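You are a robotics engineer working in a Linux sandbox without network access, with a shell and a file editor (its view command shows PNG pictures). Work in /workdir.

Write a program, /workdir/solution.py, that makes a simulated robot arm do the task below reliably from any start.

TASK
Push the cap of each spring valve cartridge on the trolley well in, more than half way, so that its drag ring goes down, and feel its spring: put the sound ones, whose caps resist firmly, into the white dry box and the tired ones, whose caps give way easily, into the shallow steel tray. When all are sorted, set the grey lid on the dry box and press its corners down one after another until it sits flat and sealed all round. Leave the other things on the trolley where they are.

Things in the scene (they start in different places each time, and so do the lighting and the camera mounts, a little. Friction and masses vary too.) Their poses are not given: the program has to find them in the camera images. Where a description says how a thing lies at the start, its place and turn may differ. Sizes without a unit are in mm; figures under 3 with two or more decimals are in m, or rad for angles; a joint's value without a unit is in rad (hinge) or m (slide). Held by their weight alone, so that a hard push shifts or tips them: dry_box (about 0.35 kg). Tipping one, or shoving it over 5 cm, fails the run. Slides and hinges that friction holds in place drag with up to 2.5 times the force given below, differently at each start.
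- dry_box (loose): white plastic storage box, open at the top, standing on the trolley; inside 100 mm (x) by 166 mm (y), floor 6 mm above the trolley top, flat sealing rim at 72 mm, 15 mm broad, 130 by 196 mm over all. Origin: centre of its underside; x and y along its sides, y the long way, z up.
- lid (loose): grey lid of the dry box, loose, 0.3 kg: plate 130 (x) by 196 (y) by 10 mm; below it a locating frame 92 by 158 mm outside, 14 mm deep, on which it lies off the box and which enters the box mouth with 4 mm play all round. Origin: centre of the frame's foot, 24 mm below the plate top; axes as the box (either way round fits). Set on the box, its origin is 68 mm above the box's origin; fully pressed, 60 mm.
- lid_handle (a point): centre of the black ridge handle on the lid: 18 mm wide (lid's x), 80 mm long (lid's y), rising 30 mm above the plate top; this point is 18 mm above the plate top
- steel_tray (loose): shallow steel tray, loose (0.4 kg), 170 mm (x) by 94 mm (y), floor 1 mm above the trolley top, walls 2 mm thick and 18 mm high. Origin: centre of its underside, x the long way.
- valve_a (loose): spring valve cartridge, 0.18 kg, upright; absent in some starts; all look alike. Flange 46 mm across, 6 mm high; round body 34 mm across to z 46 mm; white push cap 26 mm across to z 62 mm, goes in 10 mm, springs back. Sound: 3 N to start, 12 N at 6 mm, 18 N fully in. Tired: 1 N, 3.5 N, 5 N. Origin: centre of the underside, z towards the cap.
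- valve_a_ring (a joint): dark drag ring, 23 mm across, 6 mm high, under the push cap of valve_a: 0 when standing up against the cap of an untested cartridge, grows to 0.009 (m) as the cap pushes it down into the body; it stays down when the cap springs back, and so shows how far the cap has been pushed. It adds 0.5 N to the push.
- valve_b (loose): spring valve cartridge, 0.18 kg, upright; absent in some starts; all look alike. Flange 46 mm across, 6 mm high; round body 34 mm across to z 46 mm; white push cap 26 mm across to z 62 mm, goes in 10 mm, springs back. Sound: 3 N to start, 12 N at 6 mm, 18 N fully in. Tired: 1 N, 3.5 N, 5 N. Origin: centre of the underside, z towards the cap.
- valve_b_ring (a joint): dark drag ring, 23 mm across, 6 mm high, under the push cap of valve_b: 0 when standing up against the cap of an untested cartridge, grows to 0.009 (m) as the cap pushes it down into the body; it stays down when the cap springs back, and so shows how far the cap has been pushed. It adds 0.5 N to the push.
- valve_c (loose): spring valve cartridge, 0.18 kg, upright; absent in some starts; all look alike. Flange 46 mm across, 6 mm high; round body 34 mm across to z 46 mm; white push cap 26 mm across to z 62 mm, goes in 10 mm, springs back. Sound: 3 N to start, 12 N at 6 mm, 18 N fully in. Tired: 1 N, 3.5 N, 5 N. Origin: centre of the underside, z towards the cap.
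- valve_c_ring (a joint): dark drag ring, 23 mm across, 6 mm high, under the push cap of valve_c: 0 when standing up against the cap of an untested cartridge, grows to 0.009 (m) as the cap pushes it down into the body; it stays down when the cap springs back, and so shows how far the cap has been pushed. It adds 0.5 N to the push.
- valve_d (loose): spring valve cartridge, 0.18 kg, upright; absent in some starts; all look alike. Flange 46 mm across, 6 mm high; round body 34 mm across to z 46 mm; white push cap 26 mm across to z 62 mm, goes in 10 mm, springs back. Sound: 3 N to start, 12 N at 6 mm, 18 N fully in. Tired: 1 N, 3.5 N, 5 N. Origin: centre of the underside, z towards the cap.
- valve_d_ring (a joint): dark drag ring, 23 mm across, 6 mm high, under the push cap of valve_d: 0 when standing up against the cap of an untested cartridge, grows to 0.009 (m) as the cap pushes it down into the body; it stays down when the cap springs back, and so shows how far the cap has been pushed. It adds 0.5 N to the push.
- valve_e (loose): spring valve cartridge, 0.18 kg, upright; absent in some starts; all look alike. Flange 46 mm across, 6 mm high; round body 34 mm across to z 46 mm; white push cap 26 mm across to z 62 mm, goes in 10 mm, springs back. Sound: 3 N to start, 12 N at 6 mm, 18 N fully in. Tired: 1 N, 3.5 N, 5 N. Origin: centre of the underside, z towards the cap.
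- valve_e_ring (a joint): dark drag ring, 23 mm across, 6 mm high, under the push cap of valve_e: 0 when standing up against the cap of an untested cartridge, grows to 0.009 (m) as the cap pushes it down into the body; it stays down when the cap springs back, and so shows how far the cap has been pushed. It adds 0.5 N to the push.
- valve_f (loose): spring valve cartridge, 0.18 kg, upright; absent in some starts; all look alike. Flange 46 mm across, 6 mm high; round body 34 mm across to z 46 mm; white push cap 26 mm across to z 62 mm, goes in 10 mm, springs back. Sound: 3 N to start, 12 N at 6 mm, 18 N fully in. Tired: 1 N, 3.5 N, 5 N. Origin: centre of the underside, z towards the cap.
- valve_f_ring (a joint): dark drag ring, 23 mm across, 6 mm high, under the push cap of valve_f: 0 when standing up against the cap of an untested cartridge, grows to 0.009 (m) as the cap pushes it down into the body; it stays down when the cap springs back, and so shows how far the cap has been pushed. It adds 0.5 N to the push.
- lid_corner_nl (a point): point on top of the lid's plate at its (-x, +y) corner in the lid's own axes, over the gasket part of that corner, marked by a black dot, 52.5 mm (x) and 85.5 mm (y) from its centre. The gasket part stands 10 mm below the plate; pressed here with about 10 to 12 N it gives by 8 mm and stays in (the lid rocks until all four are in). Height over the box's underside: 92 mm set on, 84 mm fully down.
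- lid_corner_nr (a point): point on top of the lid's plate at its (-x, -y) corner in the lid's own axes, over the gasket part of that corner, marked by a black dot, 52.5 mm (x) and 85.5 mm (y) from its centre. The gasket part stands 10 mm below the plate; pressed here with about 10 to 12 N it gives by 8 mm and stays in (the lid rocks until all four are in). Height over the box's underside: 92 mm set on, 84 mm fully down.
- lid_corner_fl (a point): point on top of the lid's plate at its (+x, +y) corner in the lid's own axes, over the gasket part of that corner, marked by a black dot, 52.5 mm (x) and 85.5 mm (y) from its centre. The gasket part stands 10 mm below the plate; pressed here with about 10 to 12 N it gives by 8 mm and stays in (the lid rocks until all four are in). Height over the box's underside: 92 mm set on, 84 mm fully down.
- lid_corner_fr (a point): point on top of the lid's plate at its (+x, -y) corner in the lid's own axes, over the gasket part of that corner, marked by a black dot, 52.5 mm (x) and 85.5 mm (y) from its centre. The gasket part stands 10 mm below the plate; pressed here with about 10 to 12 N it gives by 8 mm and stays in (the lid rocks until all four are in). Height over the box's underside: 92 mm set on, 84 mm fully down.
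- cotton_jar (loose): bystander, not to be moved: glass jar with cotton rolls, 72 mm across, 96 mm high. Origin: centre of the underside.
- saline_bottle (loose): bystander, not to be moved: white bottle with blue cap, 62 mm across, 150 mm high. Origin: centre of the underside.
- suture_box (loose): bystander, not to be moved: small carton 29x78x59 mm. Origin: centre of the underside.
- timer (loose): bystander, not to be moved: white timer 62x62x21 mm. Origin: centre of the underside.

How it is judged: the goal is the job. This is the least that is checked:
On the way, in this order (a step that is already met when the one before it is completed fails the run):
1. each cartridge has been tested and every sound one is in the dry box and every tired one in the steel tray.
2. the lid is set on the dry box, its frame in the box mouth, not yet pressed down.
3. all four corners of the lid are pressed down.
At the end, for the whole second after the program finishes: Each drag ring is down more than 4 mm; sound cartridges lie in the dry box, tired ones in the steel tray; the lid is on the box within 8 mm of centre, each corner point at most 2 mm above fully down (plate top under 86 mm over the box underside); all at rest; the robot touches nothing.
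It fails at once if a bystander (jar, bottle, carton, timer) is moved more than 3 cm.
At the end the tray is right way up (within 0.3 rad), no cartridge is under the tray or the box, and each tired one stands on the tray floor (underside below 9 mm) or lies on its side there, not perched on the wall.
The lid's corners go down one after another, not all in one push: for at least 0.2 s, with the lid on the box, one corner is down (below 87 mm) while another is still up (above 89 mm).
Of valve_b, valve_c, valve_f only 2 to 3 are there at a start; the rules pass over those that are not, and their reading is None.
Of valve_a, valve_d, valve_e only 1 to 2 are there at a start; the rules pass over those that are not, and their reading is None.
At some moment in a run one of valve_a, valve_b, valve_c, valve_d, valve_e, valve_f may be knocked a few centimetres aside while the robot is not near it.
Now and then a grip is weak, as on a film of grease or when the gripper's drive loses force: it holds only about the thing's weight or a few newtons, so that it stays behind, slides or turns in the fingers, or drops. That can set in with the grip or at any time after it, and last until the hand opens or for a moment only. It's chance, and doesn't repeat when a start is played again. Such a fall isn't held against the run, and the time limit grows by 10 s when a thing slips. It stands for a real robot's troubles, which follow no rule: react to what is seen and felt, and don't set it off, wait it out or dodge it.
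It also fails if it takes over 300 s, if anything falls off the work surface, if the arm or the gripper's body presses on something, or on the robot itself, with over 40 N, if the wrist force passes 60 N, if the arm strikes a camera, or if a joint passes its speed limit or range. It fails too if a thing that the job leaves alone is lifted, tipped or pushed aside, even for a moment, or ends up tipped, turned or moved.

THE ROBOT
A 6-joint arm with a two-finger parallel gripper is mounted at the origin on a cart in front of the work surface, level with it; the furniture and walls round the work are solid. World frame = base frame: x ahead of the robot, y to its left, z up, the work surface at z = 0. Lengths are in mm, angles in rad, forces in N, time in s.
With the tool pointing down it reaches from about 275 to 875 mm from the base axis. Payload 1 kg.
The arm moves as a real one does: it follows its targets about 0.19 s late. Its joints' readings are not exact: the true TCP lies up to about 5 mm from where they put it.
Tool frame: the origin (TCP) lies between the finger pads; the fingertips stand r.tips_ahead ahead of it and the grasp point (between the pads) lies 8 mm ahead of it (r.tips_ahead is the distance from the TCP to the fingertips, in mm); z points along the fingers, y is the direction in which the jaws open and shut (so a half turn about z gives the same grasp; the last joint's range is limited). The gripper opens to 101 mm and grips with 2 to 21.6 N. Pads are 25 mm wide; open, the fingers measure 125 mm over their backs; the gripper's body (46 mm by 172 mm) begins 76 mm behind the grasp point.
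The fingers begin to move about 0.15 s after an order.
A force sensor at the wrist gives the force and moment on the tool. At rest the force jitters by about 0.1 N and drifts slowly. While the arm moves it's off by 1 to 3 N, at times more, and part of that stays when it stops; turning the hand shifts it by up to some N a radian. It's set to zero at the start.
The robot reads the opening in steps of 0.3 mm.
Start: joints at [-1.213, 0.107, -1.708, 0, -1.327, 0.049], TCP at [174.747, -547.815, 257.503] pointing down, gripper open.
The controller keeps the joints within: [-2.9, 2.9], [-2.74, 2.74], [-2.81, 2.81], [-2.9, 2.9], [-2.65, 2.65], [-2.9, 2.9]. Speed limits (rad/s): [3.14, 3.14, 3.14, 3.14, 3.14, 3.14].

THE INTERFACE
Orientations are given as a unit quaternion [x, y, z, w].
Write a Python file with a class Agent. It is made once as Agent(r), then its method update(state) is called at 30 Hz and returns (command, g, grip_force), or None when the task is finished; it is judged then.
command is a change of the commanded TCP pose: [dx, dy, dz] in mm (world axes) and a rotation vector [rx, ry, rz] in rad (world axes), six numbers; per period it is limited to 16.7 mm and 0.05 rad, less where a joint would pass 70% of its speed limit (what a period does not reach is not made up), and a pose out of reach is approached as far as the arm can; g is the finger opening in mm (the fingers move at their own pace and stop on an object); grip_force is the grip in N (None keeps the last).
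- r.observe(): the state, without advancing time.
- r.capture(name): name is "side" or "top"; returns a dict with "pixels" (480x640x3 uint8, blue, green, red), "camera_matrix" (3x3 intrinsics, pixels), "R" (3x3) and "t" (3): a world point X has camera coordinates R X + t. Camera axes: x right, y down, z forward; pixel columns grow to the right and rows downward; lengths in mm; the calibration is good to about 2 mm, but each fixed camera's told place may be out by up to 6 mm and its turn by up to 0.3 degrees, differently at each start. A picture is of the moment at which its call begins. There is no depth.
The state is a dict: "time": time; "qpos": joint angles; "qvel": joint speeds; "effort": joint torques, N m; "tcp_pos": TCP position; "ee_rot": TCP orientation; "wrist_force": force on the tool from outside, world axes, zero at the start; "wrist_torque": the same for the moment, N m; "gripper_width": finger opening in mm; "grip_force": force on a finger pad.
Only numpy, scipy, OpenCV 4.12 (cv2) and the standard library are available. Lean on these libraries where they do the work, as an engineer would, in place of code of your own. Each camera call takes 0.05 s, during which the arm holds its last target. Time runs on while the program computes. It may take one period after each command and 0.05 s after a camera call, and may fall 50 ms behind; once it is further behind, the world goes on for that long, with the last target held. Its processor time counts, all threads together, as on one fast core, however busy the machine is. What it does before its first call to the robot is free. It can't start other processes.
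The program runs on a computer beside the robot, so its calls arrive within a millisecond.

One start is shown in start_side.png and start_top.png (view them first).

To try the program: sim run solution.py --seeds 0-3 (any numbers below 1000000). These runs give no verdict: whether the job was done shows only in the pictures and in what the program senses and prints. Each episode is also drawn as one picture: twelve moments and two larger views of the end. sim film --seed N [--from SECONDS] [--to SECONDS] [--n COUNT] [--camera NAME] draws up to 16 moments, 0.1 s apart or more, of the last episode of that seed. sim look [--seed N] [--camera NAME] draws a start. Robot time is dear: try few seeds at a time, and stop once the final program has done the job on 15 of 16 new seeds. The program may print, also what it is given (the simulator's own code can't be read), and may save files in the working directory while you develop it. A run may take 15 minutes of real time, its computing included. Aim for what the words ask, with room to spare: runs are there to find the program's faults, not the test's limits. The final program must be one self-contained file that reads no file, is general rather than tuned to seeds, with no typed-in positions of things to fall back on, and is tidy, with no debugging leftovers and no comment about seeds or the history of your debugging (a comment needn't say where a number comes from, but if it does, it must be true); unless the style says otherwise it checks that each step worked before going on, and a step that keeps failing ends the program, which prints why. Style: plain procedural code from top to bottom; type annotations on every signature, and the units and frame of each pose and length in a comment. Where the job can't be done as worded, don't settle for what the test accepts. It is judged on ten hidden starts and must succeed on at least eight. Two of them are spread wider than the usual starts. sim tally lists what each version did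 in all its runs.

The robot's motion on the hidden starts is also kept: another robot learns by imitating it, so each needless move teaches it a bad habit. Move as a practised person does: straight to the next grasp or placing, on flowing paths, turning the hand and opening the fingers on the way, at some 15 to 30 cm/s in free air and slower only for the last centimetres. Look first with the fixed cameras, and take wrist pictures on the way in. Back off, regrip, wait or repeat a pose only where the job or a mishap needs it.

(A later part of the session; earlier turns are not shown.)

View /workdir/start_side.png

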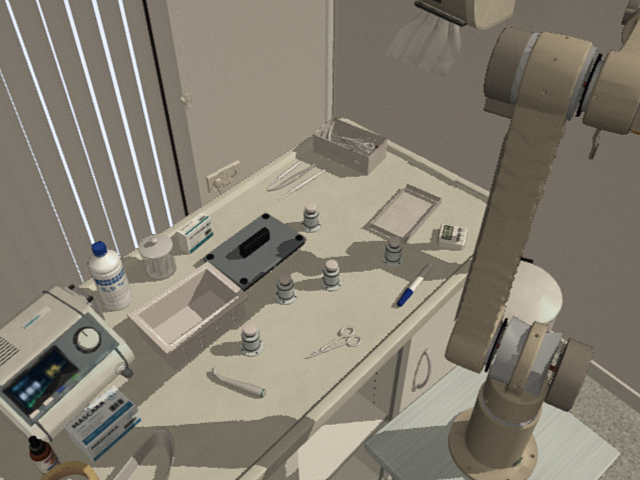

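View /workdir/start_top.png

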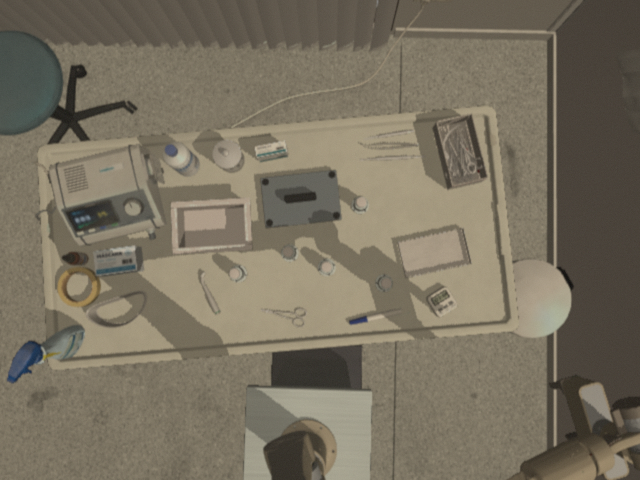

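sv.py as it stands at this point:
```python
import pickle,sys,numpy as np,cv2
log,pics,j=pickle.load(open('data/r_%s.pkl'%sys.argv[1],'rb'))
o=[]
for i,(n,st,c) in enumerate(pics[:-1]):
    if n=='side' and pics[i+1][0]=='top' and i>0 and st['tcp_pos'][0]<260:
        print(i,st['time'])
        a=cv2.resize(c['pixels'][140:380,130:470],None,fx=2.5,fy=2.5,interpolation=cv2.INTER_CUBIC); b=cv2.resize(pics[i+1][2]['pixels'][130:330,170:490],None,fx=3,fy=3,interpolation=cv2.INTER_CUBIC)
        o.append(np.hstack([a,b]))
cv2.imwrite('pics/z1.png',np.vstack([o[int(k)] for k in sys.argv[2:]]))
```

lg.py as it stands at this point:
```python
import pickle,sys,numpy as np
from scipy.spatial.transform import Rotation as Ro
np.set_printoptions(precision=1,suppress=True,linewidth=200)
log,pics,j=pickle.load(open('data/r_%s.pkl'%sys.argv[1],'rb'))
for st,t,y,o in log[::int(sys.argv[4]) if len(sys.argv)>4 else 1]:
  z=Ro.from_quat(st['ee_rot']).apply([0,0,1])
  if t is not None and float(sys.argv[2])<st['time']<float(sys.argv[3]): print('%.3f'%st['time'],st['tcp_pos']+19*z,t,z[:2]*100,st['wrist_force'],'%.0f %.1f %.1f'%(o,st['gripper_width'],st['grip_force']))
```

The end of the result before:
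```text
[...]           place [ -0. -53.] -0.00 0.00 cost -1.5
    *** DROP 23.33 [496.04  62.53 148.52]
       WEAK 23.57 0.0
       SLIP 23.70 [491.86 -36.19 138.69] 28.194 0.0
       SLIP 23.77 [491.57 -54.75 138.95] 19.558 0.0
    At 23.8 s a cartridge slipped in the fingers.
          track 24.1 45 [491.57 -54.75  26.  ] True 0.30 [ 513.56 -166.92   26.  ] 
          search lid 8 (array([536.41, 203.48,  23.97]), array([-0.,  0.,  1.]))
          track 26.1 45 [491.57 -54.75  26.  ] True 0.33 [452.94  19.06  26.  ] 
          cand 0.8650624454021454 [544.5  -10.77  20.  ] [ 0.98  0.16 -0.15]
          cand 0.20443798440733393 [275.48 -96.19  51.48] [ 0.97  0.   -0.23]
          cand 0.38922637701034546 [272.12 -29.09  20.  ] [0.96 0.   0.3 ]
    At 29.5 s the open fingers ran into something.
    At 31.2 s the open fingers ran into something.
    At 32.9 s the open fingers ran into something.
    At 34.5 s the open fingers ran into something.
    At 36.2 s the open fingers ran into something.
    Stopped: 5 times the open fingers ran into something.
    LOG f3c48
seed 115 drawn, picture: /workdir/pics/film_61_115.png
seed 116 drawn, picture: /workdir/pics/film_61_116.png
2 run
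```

```bash
cd /workdir && wc -l work.py && sed -n 1,420p work.py
```

```bash
cd /workdir && sed -n 420,800p work.py
```

```bash
cd /workdir && sed -n '800,$p' work.py
```

```bash
cd /workdir && python3 sv.py f3c48 2; python3 lg.py f3c48 27 31.5 | head -80; cat sv.py devdrop.py
```

```text
1534 work.py
"""Test spring valve cartridges by feel, sort them, then close and seal the dry box.

Units: mm, rad, N, s; pixels are (column, row). Unless a comment says otherwise, points are in
the scene frame: the world frame as the two cameras see it (x ahead, y left, z up from the
trolley top). The arm frame is the world frame as the arm's joint readings give it. The two
differ by some mm; the difference is learnt during the job from seeing the hand and from touch.
A flat pose is (x, y, turn about z).
"""
from typing import Any, Callable, Generator, Optional

import cv2
import numpy as np
from scipy.ndimage import gaussian_filter1d
from scipy.optimize import least_squares, minimize
from scipy.spatial.transform import Rotation

Array = np.ndarray
View = dict     # one picture with its camera model, see make_view
Valve = dict    # one cartridge, see new_valve
Job = dict      # all that is known about the robot and the scene, see run_job
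Steps = Generator[tuple, None, Any]     # yields one robot command per period

UP = np.array([0.0, 0.0, 1.0])
AREA = np.array([[270.0, -560.0], [850.0, 520.0]])  # searched part of the arm's reach, x and y

# A cartridge's look: (radius, from, to, brightness) of its cylinders, in mm along its axis.
# One that lies on its side has been tested, so its dark ring is out of sight.
STANDING_LOOK = [(23, 0, 5, 0.85), (17, 5, 46, 0.85), (17.3, 10, 13, 0.2), (17.3, 38, 41, 0.2),
                 (11.5, 46, 52, 0.05), (13, 52, 62, 1.0)]
LYING_LOOK = [(23, 0, 5, 0.85), (17, 5, 46, 0.85), (18, 10, 13.5, 0.4), (18, 38, 41.5, 0.4),
              (10, 46, 52, 0.8), (13, 52, 62, 1.0)]
VALVE_MIDDLE = 26.0     # mm along the axis: the middle of the body, which locates a cartridge
LYING_MIDDLE = 20.0     # mm: height of that point when the cartridge lies on its side
LYING_SLOPE = 0.15      # rad: a lying cartridge's axis dips towards the cap
SLID_DOWN = 32.0        # mm: how much lower a cartridge hangs that has slid down to its cap
CAP_TOP, CAP_STROKE = 62.0, 9.0                             # mm
BOX_FLOOR, BOX_RIM, TRAY_FLOOR, TRAY_RIM = 6.0, 72.0, 1.0, 18.0  # mm above the trolley top
BOX_INSIDE, BOX_OUTSIDE = (50.0, 83.0), (65.0, 98.0)        # half sizes in the box's x and y
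TRAY_INSIDE = (83.0, 45.0)                                  # half sizes in the tray's x and y
# The lid's frame has its origin in the middle of the plate top; the plate is BOX_OUTSIDE large.
LID_DOTS = np.array([[52.5, 85.5, 0], [-52.5, 85.5, 0], [-52.5, -85.5, 0], [52.5, -85.5, 0]])
LID_LYING, LID_SET, LID_SEALED = 24.0, 92.0, 84.0           # plate top above the trolley top
HANDLE_HEIGHT, HANDLE_MIDDLE, LID_GRIP = 30.0, 18.0, 6.0    # mm above the plate top; grip: tips
LOW_CLUTTER = 25.0      # mm: the timer and the instruments lying about stay below this

# The arm's target at the start (arm frame); it sags some mm below this until it first moves.
START_TCP = np.array([174.747, -547.815, 257.503])
OUT_OF_SIGHT = np.array([200.0, -350.0, 190.0])     # from here the arm hides none of the trolley
TRIES = 5                                           # for a step that goes wrong in the same way
PERIOD = 1 / 30                                             # s
SPEED, DESCENT_SPEED, PRESS_SPEED = 280.0, 160.0, 28.0      # mm/s
ACCELERATION = 900.0                                        # mm/s^2
LAG = 0.19                                                  # s
SLIDE_REACH = 400.0     # mm: pressed 1 mm down at reach r, the fingertips slide this / r outwards
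TURN_SPEED = 1.25                                           # rad/s
WRIST_RANGE = 2.6       # rad: the hand's yaw may differ this much from its bearing from the base
PICK_OPENING, DROP_OPENING = 52.0, 44.0                     # mm
GRIP_FORCE = 21.6                                           # N
TEST_FORCE, SEAL_FORCE = 14.0, 34.0                         # N: where pressing stops
SET_DOWN_FORCE, LID_FORCE = 4.5, 5.5                        # N: taken for touching down
BUMP_FORCE, BUMP_MARGIN = 10.0, 5.0     # N: an unforeseen touch; added while the hand is fast


class JobFailed(Exception):
    """A step cannot be done; the message says why."""


class Mishap(JobFailed):
    """A step went wrong in a way that a fresh look and another try may put right."""


# ---------------------------------------------------------------- geometry and cameras

def turn(angle: float) -> Array:
    """Rotation matrix of a turn about z."""
    c, s = np.cos(angle), np.sin(angle)
    return np.array([[c, -s, 0], [s, c, 0], [0, 0, 1]])


def half_wrap(angle: float) -> float:
    """The angle of least size among those that differ from this one by half turns."""
    return (angle + np.pi / 2) % np.pi - np.pi / 2


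def placed(points: Array, pose: Array) -> Array:
    """Points (..., 3) in a thing's own frame, put into the scene by its flat pose."""
    return points @ turn(pose[2]).T + [pose[0], pose[1], 0]


def corners(half: tuple, z: float) -> Array:
    """The corners of a level rectangle about the origin, anticlockwise."""
    return np.array([[sx * half[0], sy * half[1], z]
                     for sx, sy in ((1, 1), (-1, 1), (-1, -1), (1, -1))], float)


def make_view(shot: dict, mend: Array) -> View:
    """A picture with its camera shifted by mend[:3] (mm) and turned by mend[3:] (rad)."""
    eye = -shot["R"].T @ shot["t"] + mend[:3]
    to_pixels = shot["camera_matrix"] @ shot["R"] @ Rotation.from_rotvec(-mend[3:]).as_matrix()
    colour = shot["pixels"].astype(np.float32)
    return {"eye": eye, "P": np.c_[to_pixels, -to_pixels @ eye], "rays": np.linalg.inv(to_pixels),
            "colour": colour, "grey": cv2.log(cv2.cvtColor(colour, cv2.COLOR_BGR2GRAY) + 20),
            "seen": np.ones(colour.shape[:2], np.float32)}


def project(view: View, points: Array) -> Array:
    """Pixels of points (..., 3)."""
    h = points @ view["P"][:, :3].T + view["P"][:, 3]
    return h[..., :2] / h[..., 2:]


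def rays(view: View, pixels: Array) -> Array:
    """Directions in which pixels (..., 2) look."""
    return pixels @ view["rays"][:, :2].T + view["rays"][:, 2]


def on_plane(view: View, pixels: Array, z: float) -> Array:
    """The points at height z that pixels (..., 2) show."""
    ray = rays(view, pixels)
    return view["eye"] + ray * (z - view["eye"][2]) / ray[..., 2:]


def plan_view(view: View, image: Array, z: float, area: Array, step: float) -> Array:
    """The picture resampled on the plane at height z: columns along x, rows along y, step mm."""
    plane = np.array([[step, 0, area[0, 0]], [0, step, area[0, 1]], [0, 0, z], [0, 0, 1]])
    size = ((area[1] - area[0]) / step).astype(int) + 1
    return cv2.warpPerspective(image, view["P"] @ plane, tuple(size), None,
                               cv2.INTER_LINEAR | cv2.WARP_INVERSE_MAP, cv2.BORDER_REPLICATE)


def silhouette(view: View, points: Array) -> Array:
    """The outline in pixels of the convex solid with these corner points."""
    return cv2.convexHull(project(view, points).astype(np.float32))[:, 0]


def camera_terms(eye: Array, point: Array) -> Array:
    """How x and y of a point seen at known height change with the camera's mend (2 x 6)."""
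    ray = point - eye
    moved = np.c_[np.eye(3), np.cross(np.eye(3), ray).T]
    return moved[:2] - np.outer(ray[:2] / ray[2], moved[2])


def ridge(rows: Array, values: Array, spread: Array) -> Array:
    """Most likely x with rows @ x = values (good to 1 mm each) if x is 0 give or take spread."""
    return np.linalg.solve(rows.T @ rows + np.diag(spread ** -2.0), rows.T @ values)


def agree_cameras(shots: list, pairs: list) -> list:
    """Mends of the side and top camera that make them agree on (side pixel, top pixel, z) pairs."""
    side, top = (make_view(shot, np.zeros(6)) for shot in shots)
    rows, values = [], []
    for side_pixel, top_pixel, z in pairs:
        a, b = on_plane(side, side_pixel, z), on_plane(top, top_pixel, z)
        rows.append(np.c_[camera_terms(side["eye"], a), -camera_terms(top["eye"], b)])
        values.append((b - a)[:2])
    spread = np.tile([3.5, 3.5, 3.5, 0.003, 0.003, 0.003], 2)    # mm and rad
    return np.split(ridge(np.vstack(rows), np.hstack(values), spread), 2)


def peaks(score: Array, apart: int, least: float, count: int) -> Array:
    """(column, row) of the highest local maxima of a score map, best first."""
    highest = cv2.dilate(score, np.ones((2 * apart + 1, 2 * apart + 1), np.uint8))
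    rows, cols = np.nonzero((score >= highest) & (score > least))
    return np.c_[cols, rows][np.argsort(-score[rows, cols])[:count]]


def best_shift(score: Array) -> tuple[Array, float]:
    """Place of a square score map's maximum from its middle, to a part of a cell, and its value."""
    _, best, _, (col, row) = cv2.minMaxLoc(score[1:-1, 1:-1])
    before, at, after = np.array([score[row + 1, col:col + 3], score[row:row + 3, col + 1]]).T
    part = np.clip((before - after) / np.minimum(2 * (before + after - 2 * at), -1e-6), -0.5, 0.5)
    return np.array([col, row]) + 1 + part - len(score) // 2, best


# ---------------------------------------------------------------- seeing the lid

def find_dots(view: View, z: float, area: Array) -> Array:
    """Dark round dots on the plane at height z, as rows of (column, row, contrast)."""
    step = 1.5  # mm a cell
    flat = plan_view(view, view["grey"], z, area, step)
    radius = np.hypot(*np.mgrid[-8:9, -8:9]) * step
    core, ring = radius < 4, abs(radius - 10.8) < 0.8
    smooth = cv2.GaussianBlur(flat, (0, 0), 0.8)
    contrast = cv2.erode(smooth, ring.astype(np.uint8)) - cv2.dilate(smooth, core.astype(np.uint8))
    contrast = cv2.GaussianBlur(contrast, (0, 0), 0.7)
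    dots = []
    for cell in peaks(contrast, 6, 0.06, 24):
        centre = cell.astype(float)
        for _ in range(3):
            patch = np.exp(cv2.getRectSubPix(flat, (17, 17), tuple(centre)))
            level = 0.75 * np.median(patch[ring]) + 0.25 * patch[core].mean()
            mass = cv2.moments(np.clip(level - patch, 1e-6, None) * (radius < 10))
            centre += np.array([mass["m10"], mass["m01"]]) / mass["m00"] - 8
        pixel = project(view, np.r_[area[0] + centre * step, z])
        dots.append([*pixel, contrast[cell[1], cell[0]]])
    return np.array(dots).reshape(-1, 3)


def find_lid_dots(view: View, z: float) -> Optional[Array]:
    """Pixels of four dots laid out like LID_DOTS at about height z, or None."""
    dots = find_dots(view, z, AREA)
    at = on_plane(view, dots[:, :2], z)[:, :2]
    apart = np.linalg.norm(at[:, None] - at, axis=2)
    best, best_score = None, 0.0
    for a, b in zip(*np.nonzero((apart > 85) & (apart < 115))):
        for c in np.nonzero((apart[b] > 148) & (apart[b] < 185) & (abs(apart[a] - 197) < 20))[0]:
            short, long = at[b] - at[a], at[c] - at[b]
            miss = np.linalg.norm(at - at[a] - long, axis=1)
            four = dots[[a, b, c, miss.argmin()]]
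            score = four[:, 2].sum() - 0.03 * miss.min()
            if short[0] * long[1] > short[1] * long[0] and miss.min() < 12 and score > best_score:
                best, best_score = four[:, :2], score
    return best


def lid_from_dots(points: Array) -> tuple[Array, Array]:
    """The lid's pose (origin, rotation matrix) from its four dots (4 x 3)."""
    centre = points.mean(axis=0)
    return centre, Rotation.align_vectors(points - centre, LID_DOTS)[0].as_matrix()


def fit_lid(views: list, guess: tuple, slack: float) -> tuple[tuple, int]:
    """The lid's pose near a guess good to about slack mm, and how many dots bear it out."""
    expected = guess[0] + LID_DOTS @ guess[1].T
    margin = 2.5 * slack + 15
    area = np.array([expected.min(axis=0)[:2] - margin, expected.max(axis=0)[:2] + margin])
    matches = []
    for view in views:
        dots = find_dots(view, guess[0][2], area)[:, :2]
        for dot, pixel in zip(LID_DOTS, project(view, expected)):
            miss = np.linalg.norm(dots - pixel, axis=1)
            if miss.min(initial=np.inf) < 2 + slack:
                matches.append((view, dot, dots[miss.argmin()]))

    def pose(change: Array) -> tuple[Array, Array]:
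        return guess[0] + change[:3], Rotation.from_rotvec(change[3:] / 100).as_matrix() @ guess[1]

    def misses(change: Array) -> Array:
        origin, rotation = pose(change)
        seen = [project(view, origin + rotation @ dot) - pixel for view, dot, pixel in matches]
        return np.concatenate(seen + [0.4 * change / slack])

    fit = least_squares(misses, np.zeros(6), loss="soft_l1", xtol=1e-3, ftol=1e-3)
    return pose(fit.x), int((np.linalg.norm(fit.fun[:-6].reshape(-1, 2), axis=1) < 1.5).sum())


# ---------------------------------------------------------------- seeing outlines

def rectangle(half: tuple, z: float, bright: float = 0.0) -> Array:
    """An outline in a thing's own frame: rows of (point, anticlockwise direction, bright).

    bright is 1 where the inside is known to be the brighter side, -1 the outside, else 0.
    """
    ends, rows = corners(half, z), []
    for a, b in zip(ends, np.roll(ends, -1, axis=0)):
        length = np.linalg.norm(b - a)
        along = (b - a) / length
        rows += [np.r_[a + s * along, along, bright]
                 for s in np.linspace(3, length - 3, int(length / 4))]
    return np.array(rows)


def circle(radius: float, z: float) -> Array:
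    """A round outline, in the form that rectangle gives."""
    return np.array([[radius * np.cos(a), radius * np.sin(a), z, -np.sin(a), np.cos(a), 0, 0]
                     for a in np.radians(np.arange(0, 360, 15))])


def edge_strength(view: View, pixels: Array, normals: Array, bright: Array) -> Array:
    """0 to 1: the colour step across each pixel; below 0 if the wrong side is the brighter."""
    sides = np.array([pixels + 0.7 * normals, pixels - 0.7 * normals], np.float32)
    colours = cv2.remap(view["colour"], sides.reshape(-1, len(normals), 2), None, cv2.INTER_LINEAR)
    step = np.subtract(*colours.reshape(sides.shape[:-1] + (3,)))
    size = np.linalg.norm(step, axis=-1)
    return np.where(step.mean(axis=-1) * bright < -8, -1, 1) * size / (size + 25)


def outline_score(views: list, outline: Array, pose: Array) -> float:
    """Mean edge strength along an outline at a flat pose."""
    points, along = placed(outline[:, :3], pose), outline[:, 3:6] @ turn(pose[2]).T
    total = 0.0
    for view in views:
        pixels = project(view, points)
        tangent = project(view, points + along) - pixels
        inward = tangent[:, ::-1] * [1, -1] / np.linalg.norm(tangent, axis=1, keepdims=True)
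        total += edge_strength(view, pixels, inward, outline[:, 6]).mean()
    return total / len(views)


def fit_outline(views: list, outline: Array, pose: Array, span: float) -> tuple[Array, float]:
    """The best flat pose of an outline within some span mm of this one, and its score."""
    scale = np.array([1, 1, 1 / np.linalg.norm(outline[:, :2], axis=1).max()])
    start = np.vstack([np.eye(3), np.full(3, -0.5)]) * span
    fit = minimize(lambda x: -outline_score(views, outline, pose + x * scale), np.zeros(3),
                   method="Nelder-Mead", options={"initial_simplex": start, "xatol": 0.2,
                                                  "fatol": 1, "maxfev": 80})
    return pose + fit.x * scale, -fit.fun


def find_outline(views: list, outline: Array, turns: int, taken: list,
                 area: Array = AREA) -> tuple[Array, float]:
    """The best flat pose of an outline in an area, clear of the taken blocks, and its score.

    It is tried at this many turns, spread over half a turn.
    """
    step, bins = 4.0, 36    # mm a cell; edge directions in half a turn
    z = outline[:, 2].max()
    edges = np.zeros(bins, object)
    for view in views:
        flat = plan_view(view, cv2.GaussianBlur(view["colour"], (0, 0), 0.6), z, area, step)
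        gx, gy = cv2.Scharr(flat, -1, 1, 0) / 32, cv2.Scharr(flat, -1, 0, 1) / 32
        xx, xy, yy = (gx * gx).sum(axis=2), (gx * gy).sum(axis=2), (gy * gy).sum(axis=2)
        across = []
        for angle in np.arange(bins) * np.pi / bins:
            c, s = float(np.cos(angle)), float(np.sin(angle))
            across.append(np.sqrt(abs(s * s * xx - 2 * c * s * xy + c * c * yy)))
        for k in range(bins):
            clear = np.maximum(across[k] - across[k - bins // 2], 0)
            edges[k] = edges[k] + cv2.GaussianBlur(clear / (clear + 6), (0, 0), 0.7)
    top_edge = outline[outline[:, 2] == z]
    heading = np.rint(np.arctan2(top_edge[:, 4], top_edge[:, 3]) * bins / np.pi).astype(int) % bins
    middle = int(np.linalg.norm(top_edge[:, :2], axis=1).max() / step) + 1
    scores = []
    for k in range(0, bins, bins // turns):
        cells = np.rint(top_edge[:, :3] @ turn(k * np.pi / bins).T / step).astype(int) + middle
        score = 1
        for h in np.unique(heading):
            kernel = np.zeros((2 * middle + 1, 2 * middle + 1), np.float32)
            np.add.at(kernel, (cells[heading == h, 1], cells[heading == h, 0]), 1)
            score = score * (0.1 + cv2.filter2D(edges[(h + k) % bins], -1, kernel / kernel.sum()))
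        scores.append(score)
    scores = np.array(scores)
    poses = [np.r_[area[0] + cell * step, scores[:, cell[1], cell[0]].argmax() * np.pi / turns]
             for cell in peaks(scores.max(axis=0), 2, 0, 120)]
    free = [pose for pose in poses
            if all(gap(thing, placed(0.7 * top_edge[:, :3], pose)).min() > 0 for thing in taken)]
    fits = [fit_outline(views, outline, pose, 3) for pose in free[:4]]
    return max(fits, key=lambda fit: fit[1], default=(np.zeros(3), 0.0))


# The rim's edges show 2 mm below its top.
BOX_OUTLINE = np.vstack([rectangle(BOX_INSIDE, BOX_RIM - 2, -1),
                         rectangle(BOX_OUTSIDE, BOX_RIM - 2, 1)])
TRAY_OUTLINE = np.vstack([rectangle((84, 46), TRAY_RIM), rectangle((84, 46), TRAY_FLOOR)])


def block(pose: Array, half: tuple, rounding: float, height: float) -> dict:
    """The room a thing takes: a rectangle at a flat pose, grown by rounding, up to a height."""
    return {"pose": pose, "half": half, "rounding": rounding, "height": height}


def gap(thing: dict, points: Array) -> Array:
    """Level distance of points (..., 3) from a block, below zero inside it."""
    pose = thing["pose"]
    beyond = abs((points[..., :2] - pose[:2]) @ turn(pose[2])[:2, :2]) - thing["half"]
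    return (np.linalg.norm(np.maximum(beyond, 0), axis=-1) + np.minimum(beyond.max(axis=-1), 0)
            - thing["rounding"])


# ---------------------------------------------------------------- seeing cartridges

def upright(axis: Array) -> bool:
    """Whether a cartridge with this axis stands on its flange."""
    return axis[2] > 0.97


def highpass(image: Array) -> Array:
    """The fine detail of a picture, without shadows and shading."""
    return image - cv2.GaussianBlur(image, (0, 0), 2.5)


def draw_valve(view: View, middle: Array, axis: Array) -> tuple[list, Array]:
    """Ray-cast a cartridge in 41 x 41 pixels about its middle: lit and in shadow, and its mask."""
    grid = (np.arange(82) - 0.5) / 2 - 20
    ray = rays(view, project(view, middle) + np.dstack(np.meshgrid(grid, grid)))
    eye = view["eye"] - middle + VALVE_MIDDLE * axis
    eye_along, ray_along = eye @ axis, ray @ axis + 1e-9
    eye_out, ray_out = eye - eye_along * axis, ray - ray_along[..., None] * axis
    speed = np.einsum("ijk,ijk->ij", ray_out, ray_out) + 1e-12
    nearest = -(ray_out @ eye_out) / speed
    miss = eye_out @ eye_out - nearest ** 2 * speed
    depth, paint, lit = np.full(miss.shape, np.inf), np.ones(miss.shape), np.ones(miss.shape)
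    for radius, low, high, brightness in STANDING_LOOK if upright(axis) else LYING_LOOK:
        chord = np.sqrt(np.maximum(radius ** 2 - miss, 0) / speed)
        ends = (low - eye_along) / ray_along, (high - eye_along) / ray_along
        enter = np.maximum(np.minimum(*ends), nearest - chord)
        hit = (enter < np.minimum(np.maximum(*ends), nearest + chord)) & (enter < depth)
        facing_up = np.where(enter > nearest - chord, -np.sign(ray_along) * axis[2],
                             (eye_out[2] + enter * ray_out[..., 2]) / radius)
        depth[hit], paint[hit], lit[hit] = enter[hit], brightness, np.maximum(facing_up[hit], 0)
    lights = ((0.5 + 0.5 * lit, 0.9 + 0.1 * lit) if upright(axis)
              else (np.minimum(0.3 + 0.9 * lit, 1), 0.7 + 0.3 * lit))
    mask, *looks = (cv2.resize(image.astype(np.float32), (41, 41), interpolation=cv2.INTER_AREA)
                    for image in (depth < np.inf, paint * lights[0], paint * lights[1]))
    return ([highpass(np.log(cv2.GaussianBlur(look, (0, 0), 0.6) + 0.1)) for look in looks],
            (mask > 0.2).astype(np.float32))


def match_valve(view: View, middle: Array, axis: Array, reach: int) -> Array:
    """Likeness (up to 1) to a cartridge, for shifts of up to reach pixels; skips hidden pixels."""
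    looks, mask = draw_valve(view, middle, axis)
    size, centre = (41 + 2 * reach, 41 + 2 * reach), tuple(project(view, middle))
    seen = cv2.getRectSubPix(view["seen"], size, centre)
    image = highpass(cv2.getRectSubPix(view["grey"], size, centre)) * seen
    image_power = cv2.matchTemplate(image ** 2 + 0.001 * seen, mask, cv2.TM_CCORR) + 0.01
    scores = []
    for look in looks:
        power = mask * look ** 2
        look_power = 0.85 * cv2.matchTemplate(seen, power, cv2.TM_CCORR) + 0.15 * power.sum()
        scores.append(cv2.matchTemplate(image, mask * look, cv2.TM_CCORR)
                      / np.sqrt(image_power * look_power))
    return np.maximum(*scores)


def fit_valve(view: View, middle: Array, axis: Array, reach: int) -> tuple[Array, float]:
    """A cartridge's middle, at the same height and within reach pixels, and the likeness."""
    shift, score = best_shift(match_valve(view, middle, axis, reach + 1))
    return on_plane(view, project(view, middle) + shift, middle[2]), score
```

```text

def valve_hints(view: View, middle: Array, axis: Array, reach: int) -> list:
    """(likeness, middle) of the places within reach pixels that look like a cartridge."""
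    score = match_valve(view, middle, axis, reach)
    return [(score[row, col], on_plane(view, project(view, middle) + [col - reach, row - reach],
                                       middle[2])) for col, row in peaks(score, 5, 0.3, 6)]


def tiles(z: float) -> list:
    """Points at height z, about 190 mm apart, that cover the searched area."""
    return [np.array([x, y, z]) for x in np.linspace(*AREA[:, 0], 7)[1::2]
            for y in np.linspace(*AREA[:, 1], 13)[1::2]]


def distinct(hints: list, count: int) -> list:
    """The best few of (likeness, middle, ...) hints, no two at the same place."""
    kept = []
    for hint in sorted(hints, key=lambda hint: -hint[0]):
        if len(kept) < count and all(np.linalg.norm(hint[1] - other[1]) > 20 for other in kept):
            kept.append(hint)
    return kept


def mark(view: View, outline: Array, seen: int) -> None:
    """Mark the pixels within a convex outline as seen (1) or hidden (0)."""
    cv2.fillConvexPoly(view["seen"], np.rint(outline).astype(int), seen)


def hide_behind_box(view: View, box: Array) -> None:
    """Mark the pixels that the dry box covers as hidden."""
    solid = np.vstack([corners(BOX_OUTSIDE, BOX_RIM), corners(BOX_INSIDE, 0)])
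    mark(view, silhouette(view, placed(solid, box)), 0)


# ---------------------------------------------------------------- the first look

def new_valve(middle: Array) -> Valve:
    """A standing, untested cartridge; its axis points to the cap.

    "sound" becomes True or False once it has been pressed; "lost" means that its place is not
    known for sure, "covered" that it was last under the lid, "shifted" that it has once been moved to make room.
    """
    return {"middle": middle, "axis": UP, "sound": None, "lost": False, "covered": False,
            "shifted": False}


def coloured_spots(views: list, tint: Callable[..., Array], z: float, count: int) -> list:
    """(x, y) of the places at height z where both cameras see most of a tint of (blue, green, red)."""
    step, shares = 4.0, []  # mm a cell
    for view in views:
        flat = plan_view(view, view["colour"], z, AREA, step)
        shares.append(cv2.GaussianBlur(np.maximum(tint(*cv2.split(flat)), 0) / (flat.sum(axis=2) + 60),
                                       (0, 0), 2))
    return [AREA[0] + step * cell for cell in peaks(np.minimum(*shares), 15, 0.005, count)]


def find_bystanders(views: list, taken: list) -> list:
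    """Blocks of the bystanders that reach up to the hand: the bottle, the jar and cartons."""
    found = [block(np.r_[spot, 0], (0, 0), 31, 150)     # the bottle, by its blue cap
             for spot in coloured_spots(views, lambda b, g, r: b - g, 143, 1)]
    jar, _ = find_outline(views, circle(36, 76), 1, taken + found)
    found.append(block(jar, (0, 0), 36, 96))
    for spot in coloured_spots(views, lambda b, g, r: np.minimum(b, g) - r - abs(b - g), 57, 2):
        carton, _ = find_outline(views, rectangle((14.5, 39), 59, 1), 18, taken,
                                 spot + np.array([[-64.0], [64.0]]))    # round its teal stripe
        found.append(block(carton, (14.5, 39), 0, 59))
    return found


def pair_lid_dots(side: View, top: View) -> list:
    """(side pixel, top pixel, z) of the dots of the lying lid, in the order of LID_DOTS.

    A dot that one camera misses gets its pixel from the other camera's sight of it.
    """
    for first, other in ((top, side), (side, top)):
        four = find_lid_dots(first, LID_LYING)
        dots = find_dots(other, LID_LYING, AREA)[:, :2]
        if four is None or len(dots) == 0:
            continue
        guesses = project(other, on_plane(first, four, LID_LYING))
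        misses = np.array([dots[np.linalg.norm(dots - guess, axis=1).argmin()] for guess in guesses])
        misses -= guesses
        met = np.linalg.norm(misses, axis=1) < 14   # pixels
        if met.any():
            misses[~met] = np.median(misses[met], axis=0)
            both = (guesses + misses, four) if first is top else (four, guesses + misses)
            return [(a, b, LID_LYING) for a, b in zip(*both)]
    raise JobFailed("the lid is not in sight")


def read_scene(shots: list) -> dict:
    """Find all things in a side and a top picture, and mend the cameras to agree on them."""
    pairs = pair_lid_dots(*(make_view(shot, np.zeros(6)) for shot in shots))
    top_dots = np.array([pair[1] for pair in pairs])
    side, top = map(make_view, shots, agree_cameras(shots, pairs))

    hints = [hint for view, reach in ((side, 62), (top, 42)) for hint in distinct(
        [hint for tile in tiles(VALVE_MIDDLE) for hint in valve_hints(view, tile, UP, reach)], 8)]
    spots = []
    for _, middle in distinct(hints, 12):
        (a, side_score), (b, top_score) = (fit_valve(view, middle, UP, 4) for view in (side, top))
        if min(side_score, top_score) > 0.5:
            pairs.append((project(side, a), project(top, b), VALVE_MIDDLE))
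        spots.append(project(top, b))
    mends = agree_cameras(shots, pairs)
    side, top = views = list(map(make_view, shots, mends))

    lid, _ = fit_lid(views, lid_from_dots(on_plane(top, top_dots, LID_LYING)), 2)
    taken = [lid_block(lid)]
    box, box_score = find_outline(views, BOX_OUTLINE, 36, taken)
    taken.append(block(box, BOX_OUTSIDE, 0, BOX_RIM))
    tray, tray_score = find_outline(views, TRAY_OUTLINE, 36, taken)
    taken.append(block(tray, TRAY_INSIDE, 2, TRAY_RIM))
    print('box',box_score,'tray',tray_score)#DBG
    if min(box_score, tray_score) < 0.3:
        raise JobFailed("the dry box or the tray is not in sight")

    hide_behind_box(side, box)
    found = []
    for pixel in spots:
        b, top_score = fit_valve(top, on_plane(top, pixel, VALVE_MIDDLE), UP, 1)
        a, side_score = fit_valve(side, b, UP, 2)
        print('   v %.2f %.2f'%(side_score,top_score),(a-b)[:2]) if side_score+top_score>.6 else 0#DBG
        if all(gap(thing, b) > 10 for thing in taken):
            if side_score + top_score > 1.18:
                found.append((side_score + top_score, (a + b) / 2))
            elif top_score > 0.68:  # something hides it from the side camera
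                found.append((top_score, b))
    valves = [new_valve(middle) for _, middle in distinct(found, 6)]
    if len(valves) < 3:
        raise JobFailed(f"only {len(valves)} cartridges are in sight")

    bystanders = find_bystanders(views, taken + [valve_block(valve) for valve in valves])
    return {"mends": dict(zip(("side", "top"), mends)), "eye": side["eye"], "lid": lid, "box": box,
            "tray": tray, "valves": valves, "bystanders": bystanders}


def heading_of(direction: Array) -> float:
    """The turn about z of a direction."""
    return float(np.arctan2(direction[1], direction[0]))


def lid_block(lid: tuple) -> dict:
    """The room the lid takes."""
    origin, rotation = lid
    return block(np.r_[origin[:2], heading_of(rotation[:, 0])], BOX_OUTSIDE, 0,
                 origin[2] + HANDLE_HEIGHT)


def valve_block(valve: Valve, radius: float = 23.0) -> dict:
    """The room a cartridge takes: standing, with the radius of its flange or body, or lying."""
    middle, axis = valve["middle"], valve["axis"]
    if upright(axis):
        return block(np.r_[middle[:2], 0], (0, 0), radius, middle[2] + CAP_TOP - VALVE_MIDDLE)
    return block(np.r_[(middle + 4 * axis)[:2], heading_of(axis)], (23, 13), 9, middle[2] + 26)


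def valve_shape(axis: Array) -> Array:
    """Points (x, y, 0) that cover a cartridge seen from above, from its middle."""
    if upright(axis):
        return np.vstack([circle(23, 0)[::2, :3], circle(10, 0)[::6, :3]])
    profile = ((-28, 8), (-28, 23), (-20, 23), (0, 18), (20, 17), (36, 13), (36, 4), (0, 4))
    outline = np.array([(along, side * radius, 0) for along, radius in profile for side in (1, -1)])
    return outline @ turn(heading_of(axis)).T


# ---------------------------------------------------------------- seeing the hand

def hand_outlines(view: View, state: dict) -> list:
    """Pixel outlines of the gripper's body and its two fingertips, as the joint readings say."""
    arc = [(10.3 + 11 * np.cos(a), 74 + 11 * np.sin(a)) for a in np.linspace(0, np.pi / 2, 4)]
    solids = [[(sx * x, sy * y, z) for x, y in arc for sx in (1, -1) for sy in (1, -1)
               for z in (-76, -139)]]   # tool frame
    solids += [[(x, side * (state["gripper_width"] / 2 + y), z)
                for x in (-12.4, 12.4) for y in (0, 7.3) for z in (19, -3)] for side in (1, -1)]
    rotation = Rotation.from_quat(state["ee_rot"])
    return [silhouette(view, rotation.apply(solid) + state["tcp_pos"]) for solid in solids]


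def find_hand(view: View, state: dict) -> tuple[Array, float]:
    """How many pixels the hand shows away from where its readings put it, and the edge score."""
    outlines = hand_outlines(view, state)
    marks = []
    for index, outline in enumerate(outlines):
        spacing = 1.2 if index else 3.0     # pixels: the fingertips count for more
        others = outlines[:index] + outlines[index + 1:]
        for a, b in zip(outline, np.roll(outline, -1, axis=0)):
            length = np.linalg.norm(b - a)
            outward = np.array([b[1] - a[1], a[0] - b[0]]) / length
            if outward[1] < -0.45:  # upper edges run into the rest of the arm
                continue
            for s in np.arange(spacing / 2, length, spacing):
                pixel = a + (b - a) * s / length
                if all(cv2.pointPolygonTest(other, pixel.tolist(), True) < -0.5 for other in others):
                    marks.append([*pixel, *outward])
    marks = np.array(marks)
    shift = np.zeros(2)
    for step, reach in ((1.0, 10), (0.3, 4)):
        grid = np.arange(-reach, reach + 1) * step
        shifts = shift + np.dstack(np.meshgrid(grid, grid))[:, :, None]
        strength = edge_strength(view, marks[:, :2] + shifts, marks[:, 2:], np.zeros(len(marks)))
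        cells, score = best_shift(strength.mean(axis=2))
        shift += step * cells
    return shift, score


# ---------------------------------------------------------------- scene frame to arm frame

ARM_SPREAD = np.array([4, 4, 4, 0.003, 0.003, 0.004, 3, 1, 1])  # mm and rad, see arm_terms


def arm_terms(job: Job, point: Array) -> Array:
    """How a point's arm coordinates differ from its scene ones, per unknown (3 x 9).

    The unknowns: what is left to mend of the side camera, and a plane of height errors.
    """
    terms = np.zeros((3, 9))
    terms[:2, :6] = camera_terms(job["eye"], point)
    terms[2, 6:] = 1, *(point[:2] - AREA.mean(axis=0)) / 300
    return terms


def to_arm(job: Job, point: Array) -> Array:
    """A scene point in the arm frame."""
    return point + arm_terms(job, point) @ job["arm_error"]


def to_scene(job: Job, point: Array) -> Array:
    """An arm frame point in the scene frame."""
    return point - arm_terms(job, point) @ job["arm_error"]


def learn(job: Job, rows: Array, values: Array) -> None:
    """Take in measurements (mm) of the difference between the frames."""
    print('      learn %.2f'%job['state']['time'],np.round(values,1),'surprise',np.round(values-rows@job['arm_error'],1))#DBG
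    job["rows"], job["values"] = np.vstack([job["rows"], rows]), np.r_[job["values"], values]
    job["arm_error"] = ridge(job["rows"], job["values"], ARM_SPREAD)


def learn_height(job: Job, point: Array, felt_z: float) -> None:
    """Take in that a scene point was felt at this height in the arm frame."""
    learn(job, arm_terms(job, point)[2:], np.array([felt_z - point[2]]))


def learn_from_hand(job: Job, side: View) -> None:
    """Take in where the side picture shows the hand, if it shows it clearly."""
    shift, score = find_hand(side, side["state"])
    print('      hand',shift.round(1),round(score,2),tips(job,side['state']).round(0))#DBG
    told = tips(job, side["state"])
    seen = on_plane(side, project(side, told) + shift, told[2])
    terms, ray = arm_terms(job, seen), seen - job["eye"]
    rows, values = terms[:2] - np.outer(ray[:2] / ray[2], terms[2]), (told - seen)[:2]
    surprise = np.linalg.norm(values - rows @ job["arm_error"])
    if score > 0.62 or (score > 0.45 and surprise < 6):
        learn(job, rows / 1.5, values / 1.5)    # good to 1.5 mm


def look(job: Job, name: str) -> View:
    """Take a picture; the robot's state at that moment goes with it."""
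    state = job["robot"].observe()
    return make_view(job["robot"].capture(name), job["mends"][name]) | {"state": state}


# ---------------------------------------------------------------- room for the hand

def walls(pose: Array, inside: tuple, thickness: float, height: float) -> list:
    """The four walls of a container as blocks."""
    x, y, t = *inside, thickness / 2
    parts = [((x + t, 0), (t, y + 2 * t)), ((0, y + t), (x + 2 * t, t))]
    return [block(np.r_[placed(np.r_[centre, 0] * side, pose)[:2], pose[2]], half, 0, height)
            for centre, half in parts for side in (1, -1)]


def obstacles(job: Job, but: Any, valve_radius: float = 23.0) -> list:
    """Blocks of all known things but one, which is a cartridge or the lid."""
    things = walls(job["box"], BOX_INSIDE, 15, BOX_RIM) + walls(job["tray"], TRAY_INSIDE, 2, TRAY_RIM)
    things += [valve_block(valve, valve_radius) for valve in job["valves"] if valve is not but]
    return things + job["bystanders"] + ([] if but is job["lid"] else [lid_block(job["lid"])])


def footprints(shape: Array, poses: Array) -> Array:
    """Points (m x 2, own frame) put at each of n flat poses: n x m x 2."""
    flat = (shape[:, 0] + 1j * shape[:, 1]) * np.exp(1j * poses[:, 2:])
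    return np.dstack([flat.real, flat.imag]) + poses[:, None, :2]


def finger_shape(opening: float) -> Array:
    """Points round the fingers, seen from above, in the tool's x and y."""
    return np.array([(x, side * (opening / 2 + y)) for x in (-12.5, 0, 12.5) for y in (0, 14)
                     for side in (1, -1)])


def crowding(things: list, prints: Array, z: float, wanted: float) -> Array:
    """For each footprint, a cost for lacking the wanted gap (mm) to things higher than z."""
    low, high = prints.min(axis=(0, 1)), prints.max(axis=(0, 1))
    near = np.linalg.norm(high - low) / 2 + wanted
    lack = np.zeros(len(prints))
    for thing in things:
        if thing["height"] > z and gap(thing, (low + high) / 2) < near:
            lack = np.maximum(lack, wanted - gap(thing, prints).min(axis=1))
    return lack + 4 * np.maximum(lack - wanted, 0)


def hand_cost(job: Job, poses: Array, z: float, opening: float, but: Valve) -> Array:
    """How awkward each flat pose of the hand is with the fingertips at height z."""
    things = obstacles(job, but, 17.5)  # the fingers pass over the flanges
    body = footprints(np.array([(x, y) for x in (-23, 23) for y in (-86, -43, 43, 86)]), poses)
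    # Tall equipment may stand to the left and right of the job's things.
    outside = np.maximum(job["span"][0] - body[..., 1], body[..., 1] - job["span"][1]).max(axis=1)
    wrist = abs(poses[:, 2] - np.arctan2(poses[:, 1], poses[:, 0]))
    return (crowding(things, footprints(finger_shape(opening), poses), z - 4, 8)
            + crowding(things, body, z + 75, 15) + 0.3 * np.maximum(outside, 0)
            + 1.5 * abs(poses[:, 2] - job["yaw"]) + 1000 * (wrist > WRIST_RANGE))


def travel_height(job: Job, goal: Array, yaw: float, shape: Array, but: Any) -> float:
    """The height at which a shape that moves with the hand clears all on the way to a goal."""
    share = np.linspace(0, 1, 40)[:, None]
    start = np.r_[to_scene(job, job["target"])[:2], job["yaw"]]
    swept = footprints(shape, start + share * (np.r_[goal[:2], yaw] - start))
    heights = [thing["height"] for thing in obstacles(job, but) if gap(thing, swept).min() < 10]
    return max(heights + [LOW_CLUTTER]) + 12


# ---------------------------------------------------------------- moving
# The hand always points down. Its place is that of the point between the fingertips, and its
# yaw is the turn of the tool's x axis about z. job["target"] is in the arm frame.

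def tips(job: Job, state: dict) -> Array:
    """Where the readings put the fingertips, in the arm frame."""
    return state["tcp_pos"] + Rotation.from_quat(state["ee_rot"]).apply(UP) * job["robot"].tips_ahead


def hand_at(job: Job) -> Array:
    """Where the fingertips are now."""
    return to_scene(job, tips(job, job["state"]))


def smooth(share: Array) -> Array:
    """Ease from 0 to 1 as share goes from 0 to 1."""
    share = np.clip(share, 0, 1)
    return share * share * (3 - 2 * share)


def bend(a: Array, corner: Array, b: Array) -> Array:
    """Points of a curve from a to b that rounds a corner."""
    u = np.linspace(0, 1, 25)[:, None]
    return (1 - u) ** 2 * a + 2 * u * (1 - u) * corner + u ** 2 * b


def route(start: Array, goal: Array, clear: float) -> Array:
    """Points from start to goal that move sideways only above the height clear (arm frame)."""
    aside = (goal - start) * [1, 1, 0]
    distance = np.linalg.norm(aside)
    if distance < 15:
        u = np.linspace(0, 1, 40)[:, None]
        return start + u * (goal - start) * UP + smooth(u / 0.5) * aside
    lead = aside * min(0.5, 90 / distance)
    arch = min(25.0, distance / 7)
    points, apex = [start], min(start[2], clear + arch)
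    if start[2] < clear:
        apex = clear + arch
        points += list(bend(np.r_[start[:2], max(start[2], clear - 5)], np.r_[start[:2], apex],
                            np.r_[start[:2], apex] + lead))
    corner = np.r_[goal[:2], max(apex, goal[2])]
    before = corner - lead + UP * (points[-1][2] - corner[2]) * np.linalg.norm(lead) / distance
    return np.vstack(points + [bend(before, corner, np.r_[goal[:2], max(goal[2], clear - 5)]), goal])


def set_course(job: Job, goal: Array, yaw: float, clear: float, creep: float = 0.0,
               creep_speed: float = 25.0) -> None:
    """Plan the way to a goal, over the height clear; the last creep mm go at creep_speed mm/s."""
    arm_goal = to_arm(job, goal)
    clear += arm_goal[2] - goal[2]
    corners_ = route(job["target"], arm_goal, clear)
    run = np.r_[0, np.cumsum(np.linalg.norm(np.diff(corners_, axis=0), axis=1) + 1e-6)]
    s = np.linspace(0, run[-1], int(run[-1]) + 5)
    points = np.column_stack([np.interp(s, run, column) for column in corners_.T])
    high = s[points[:, 2] >= clear - 6]
    first, last = (high[0], high[-1]) if len(high) > 10 else (0, s[-1] / 2)
    yaws = job["yaw"] + (yaw - job["yaw"]) * smooth((s - first) / (last - first))
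```

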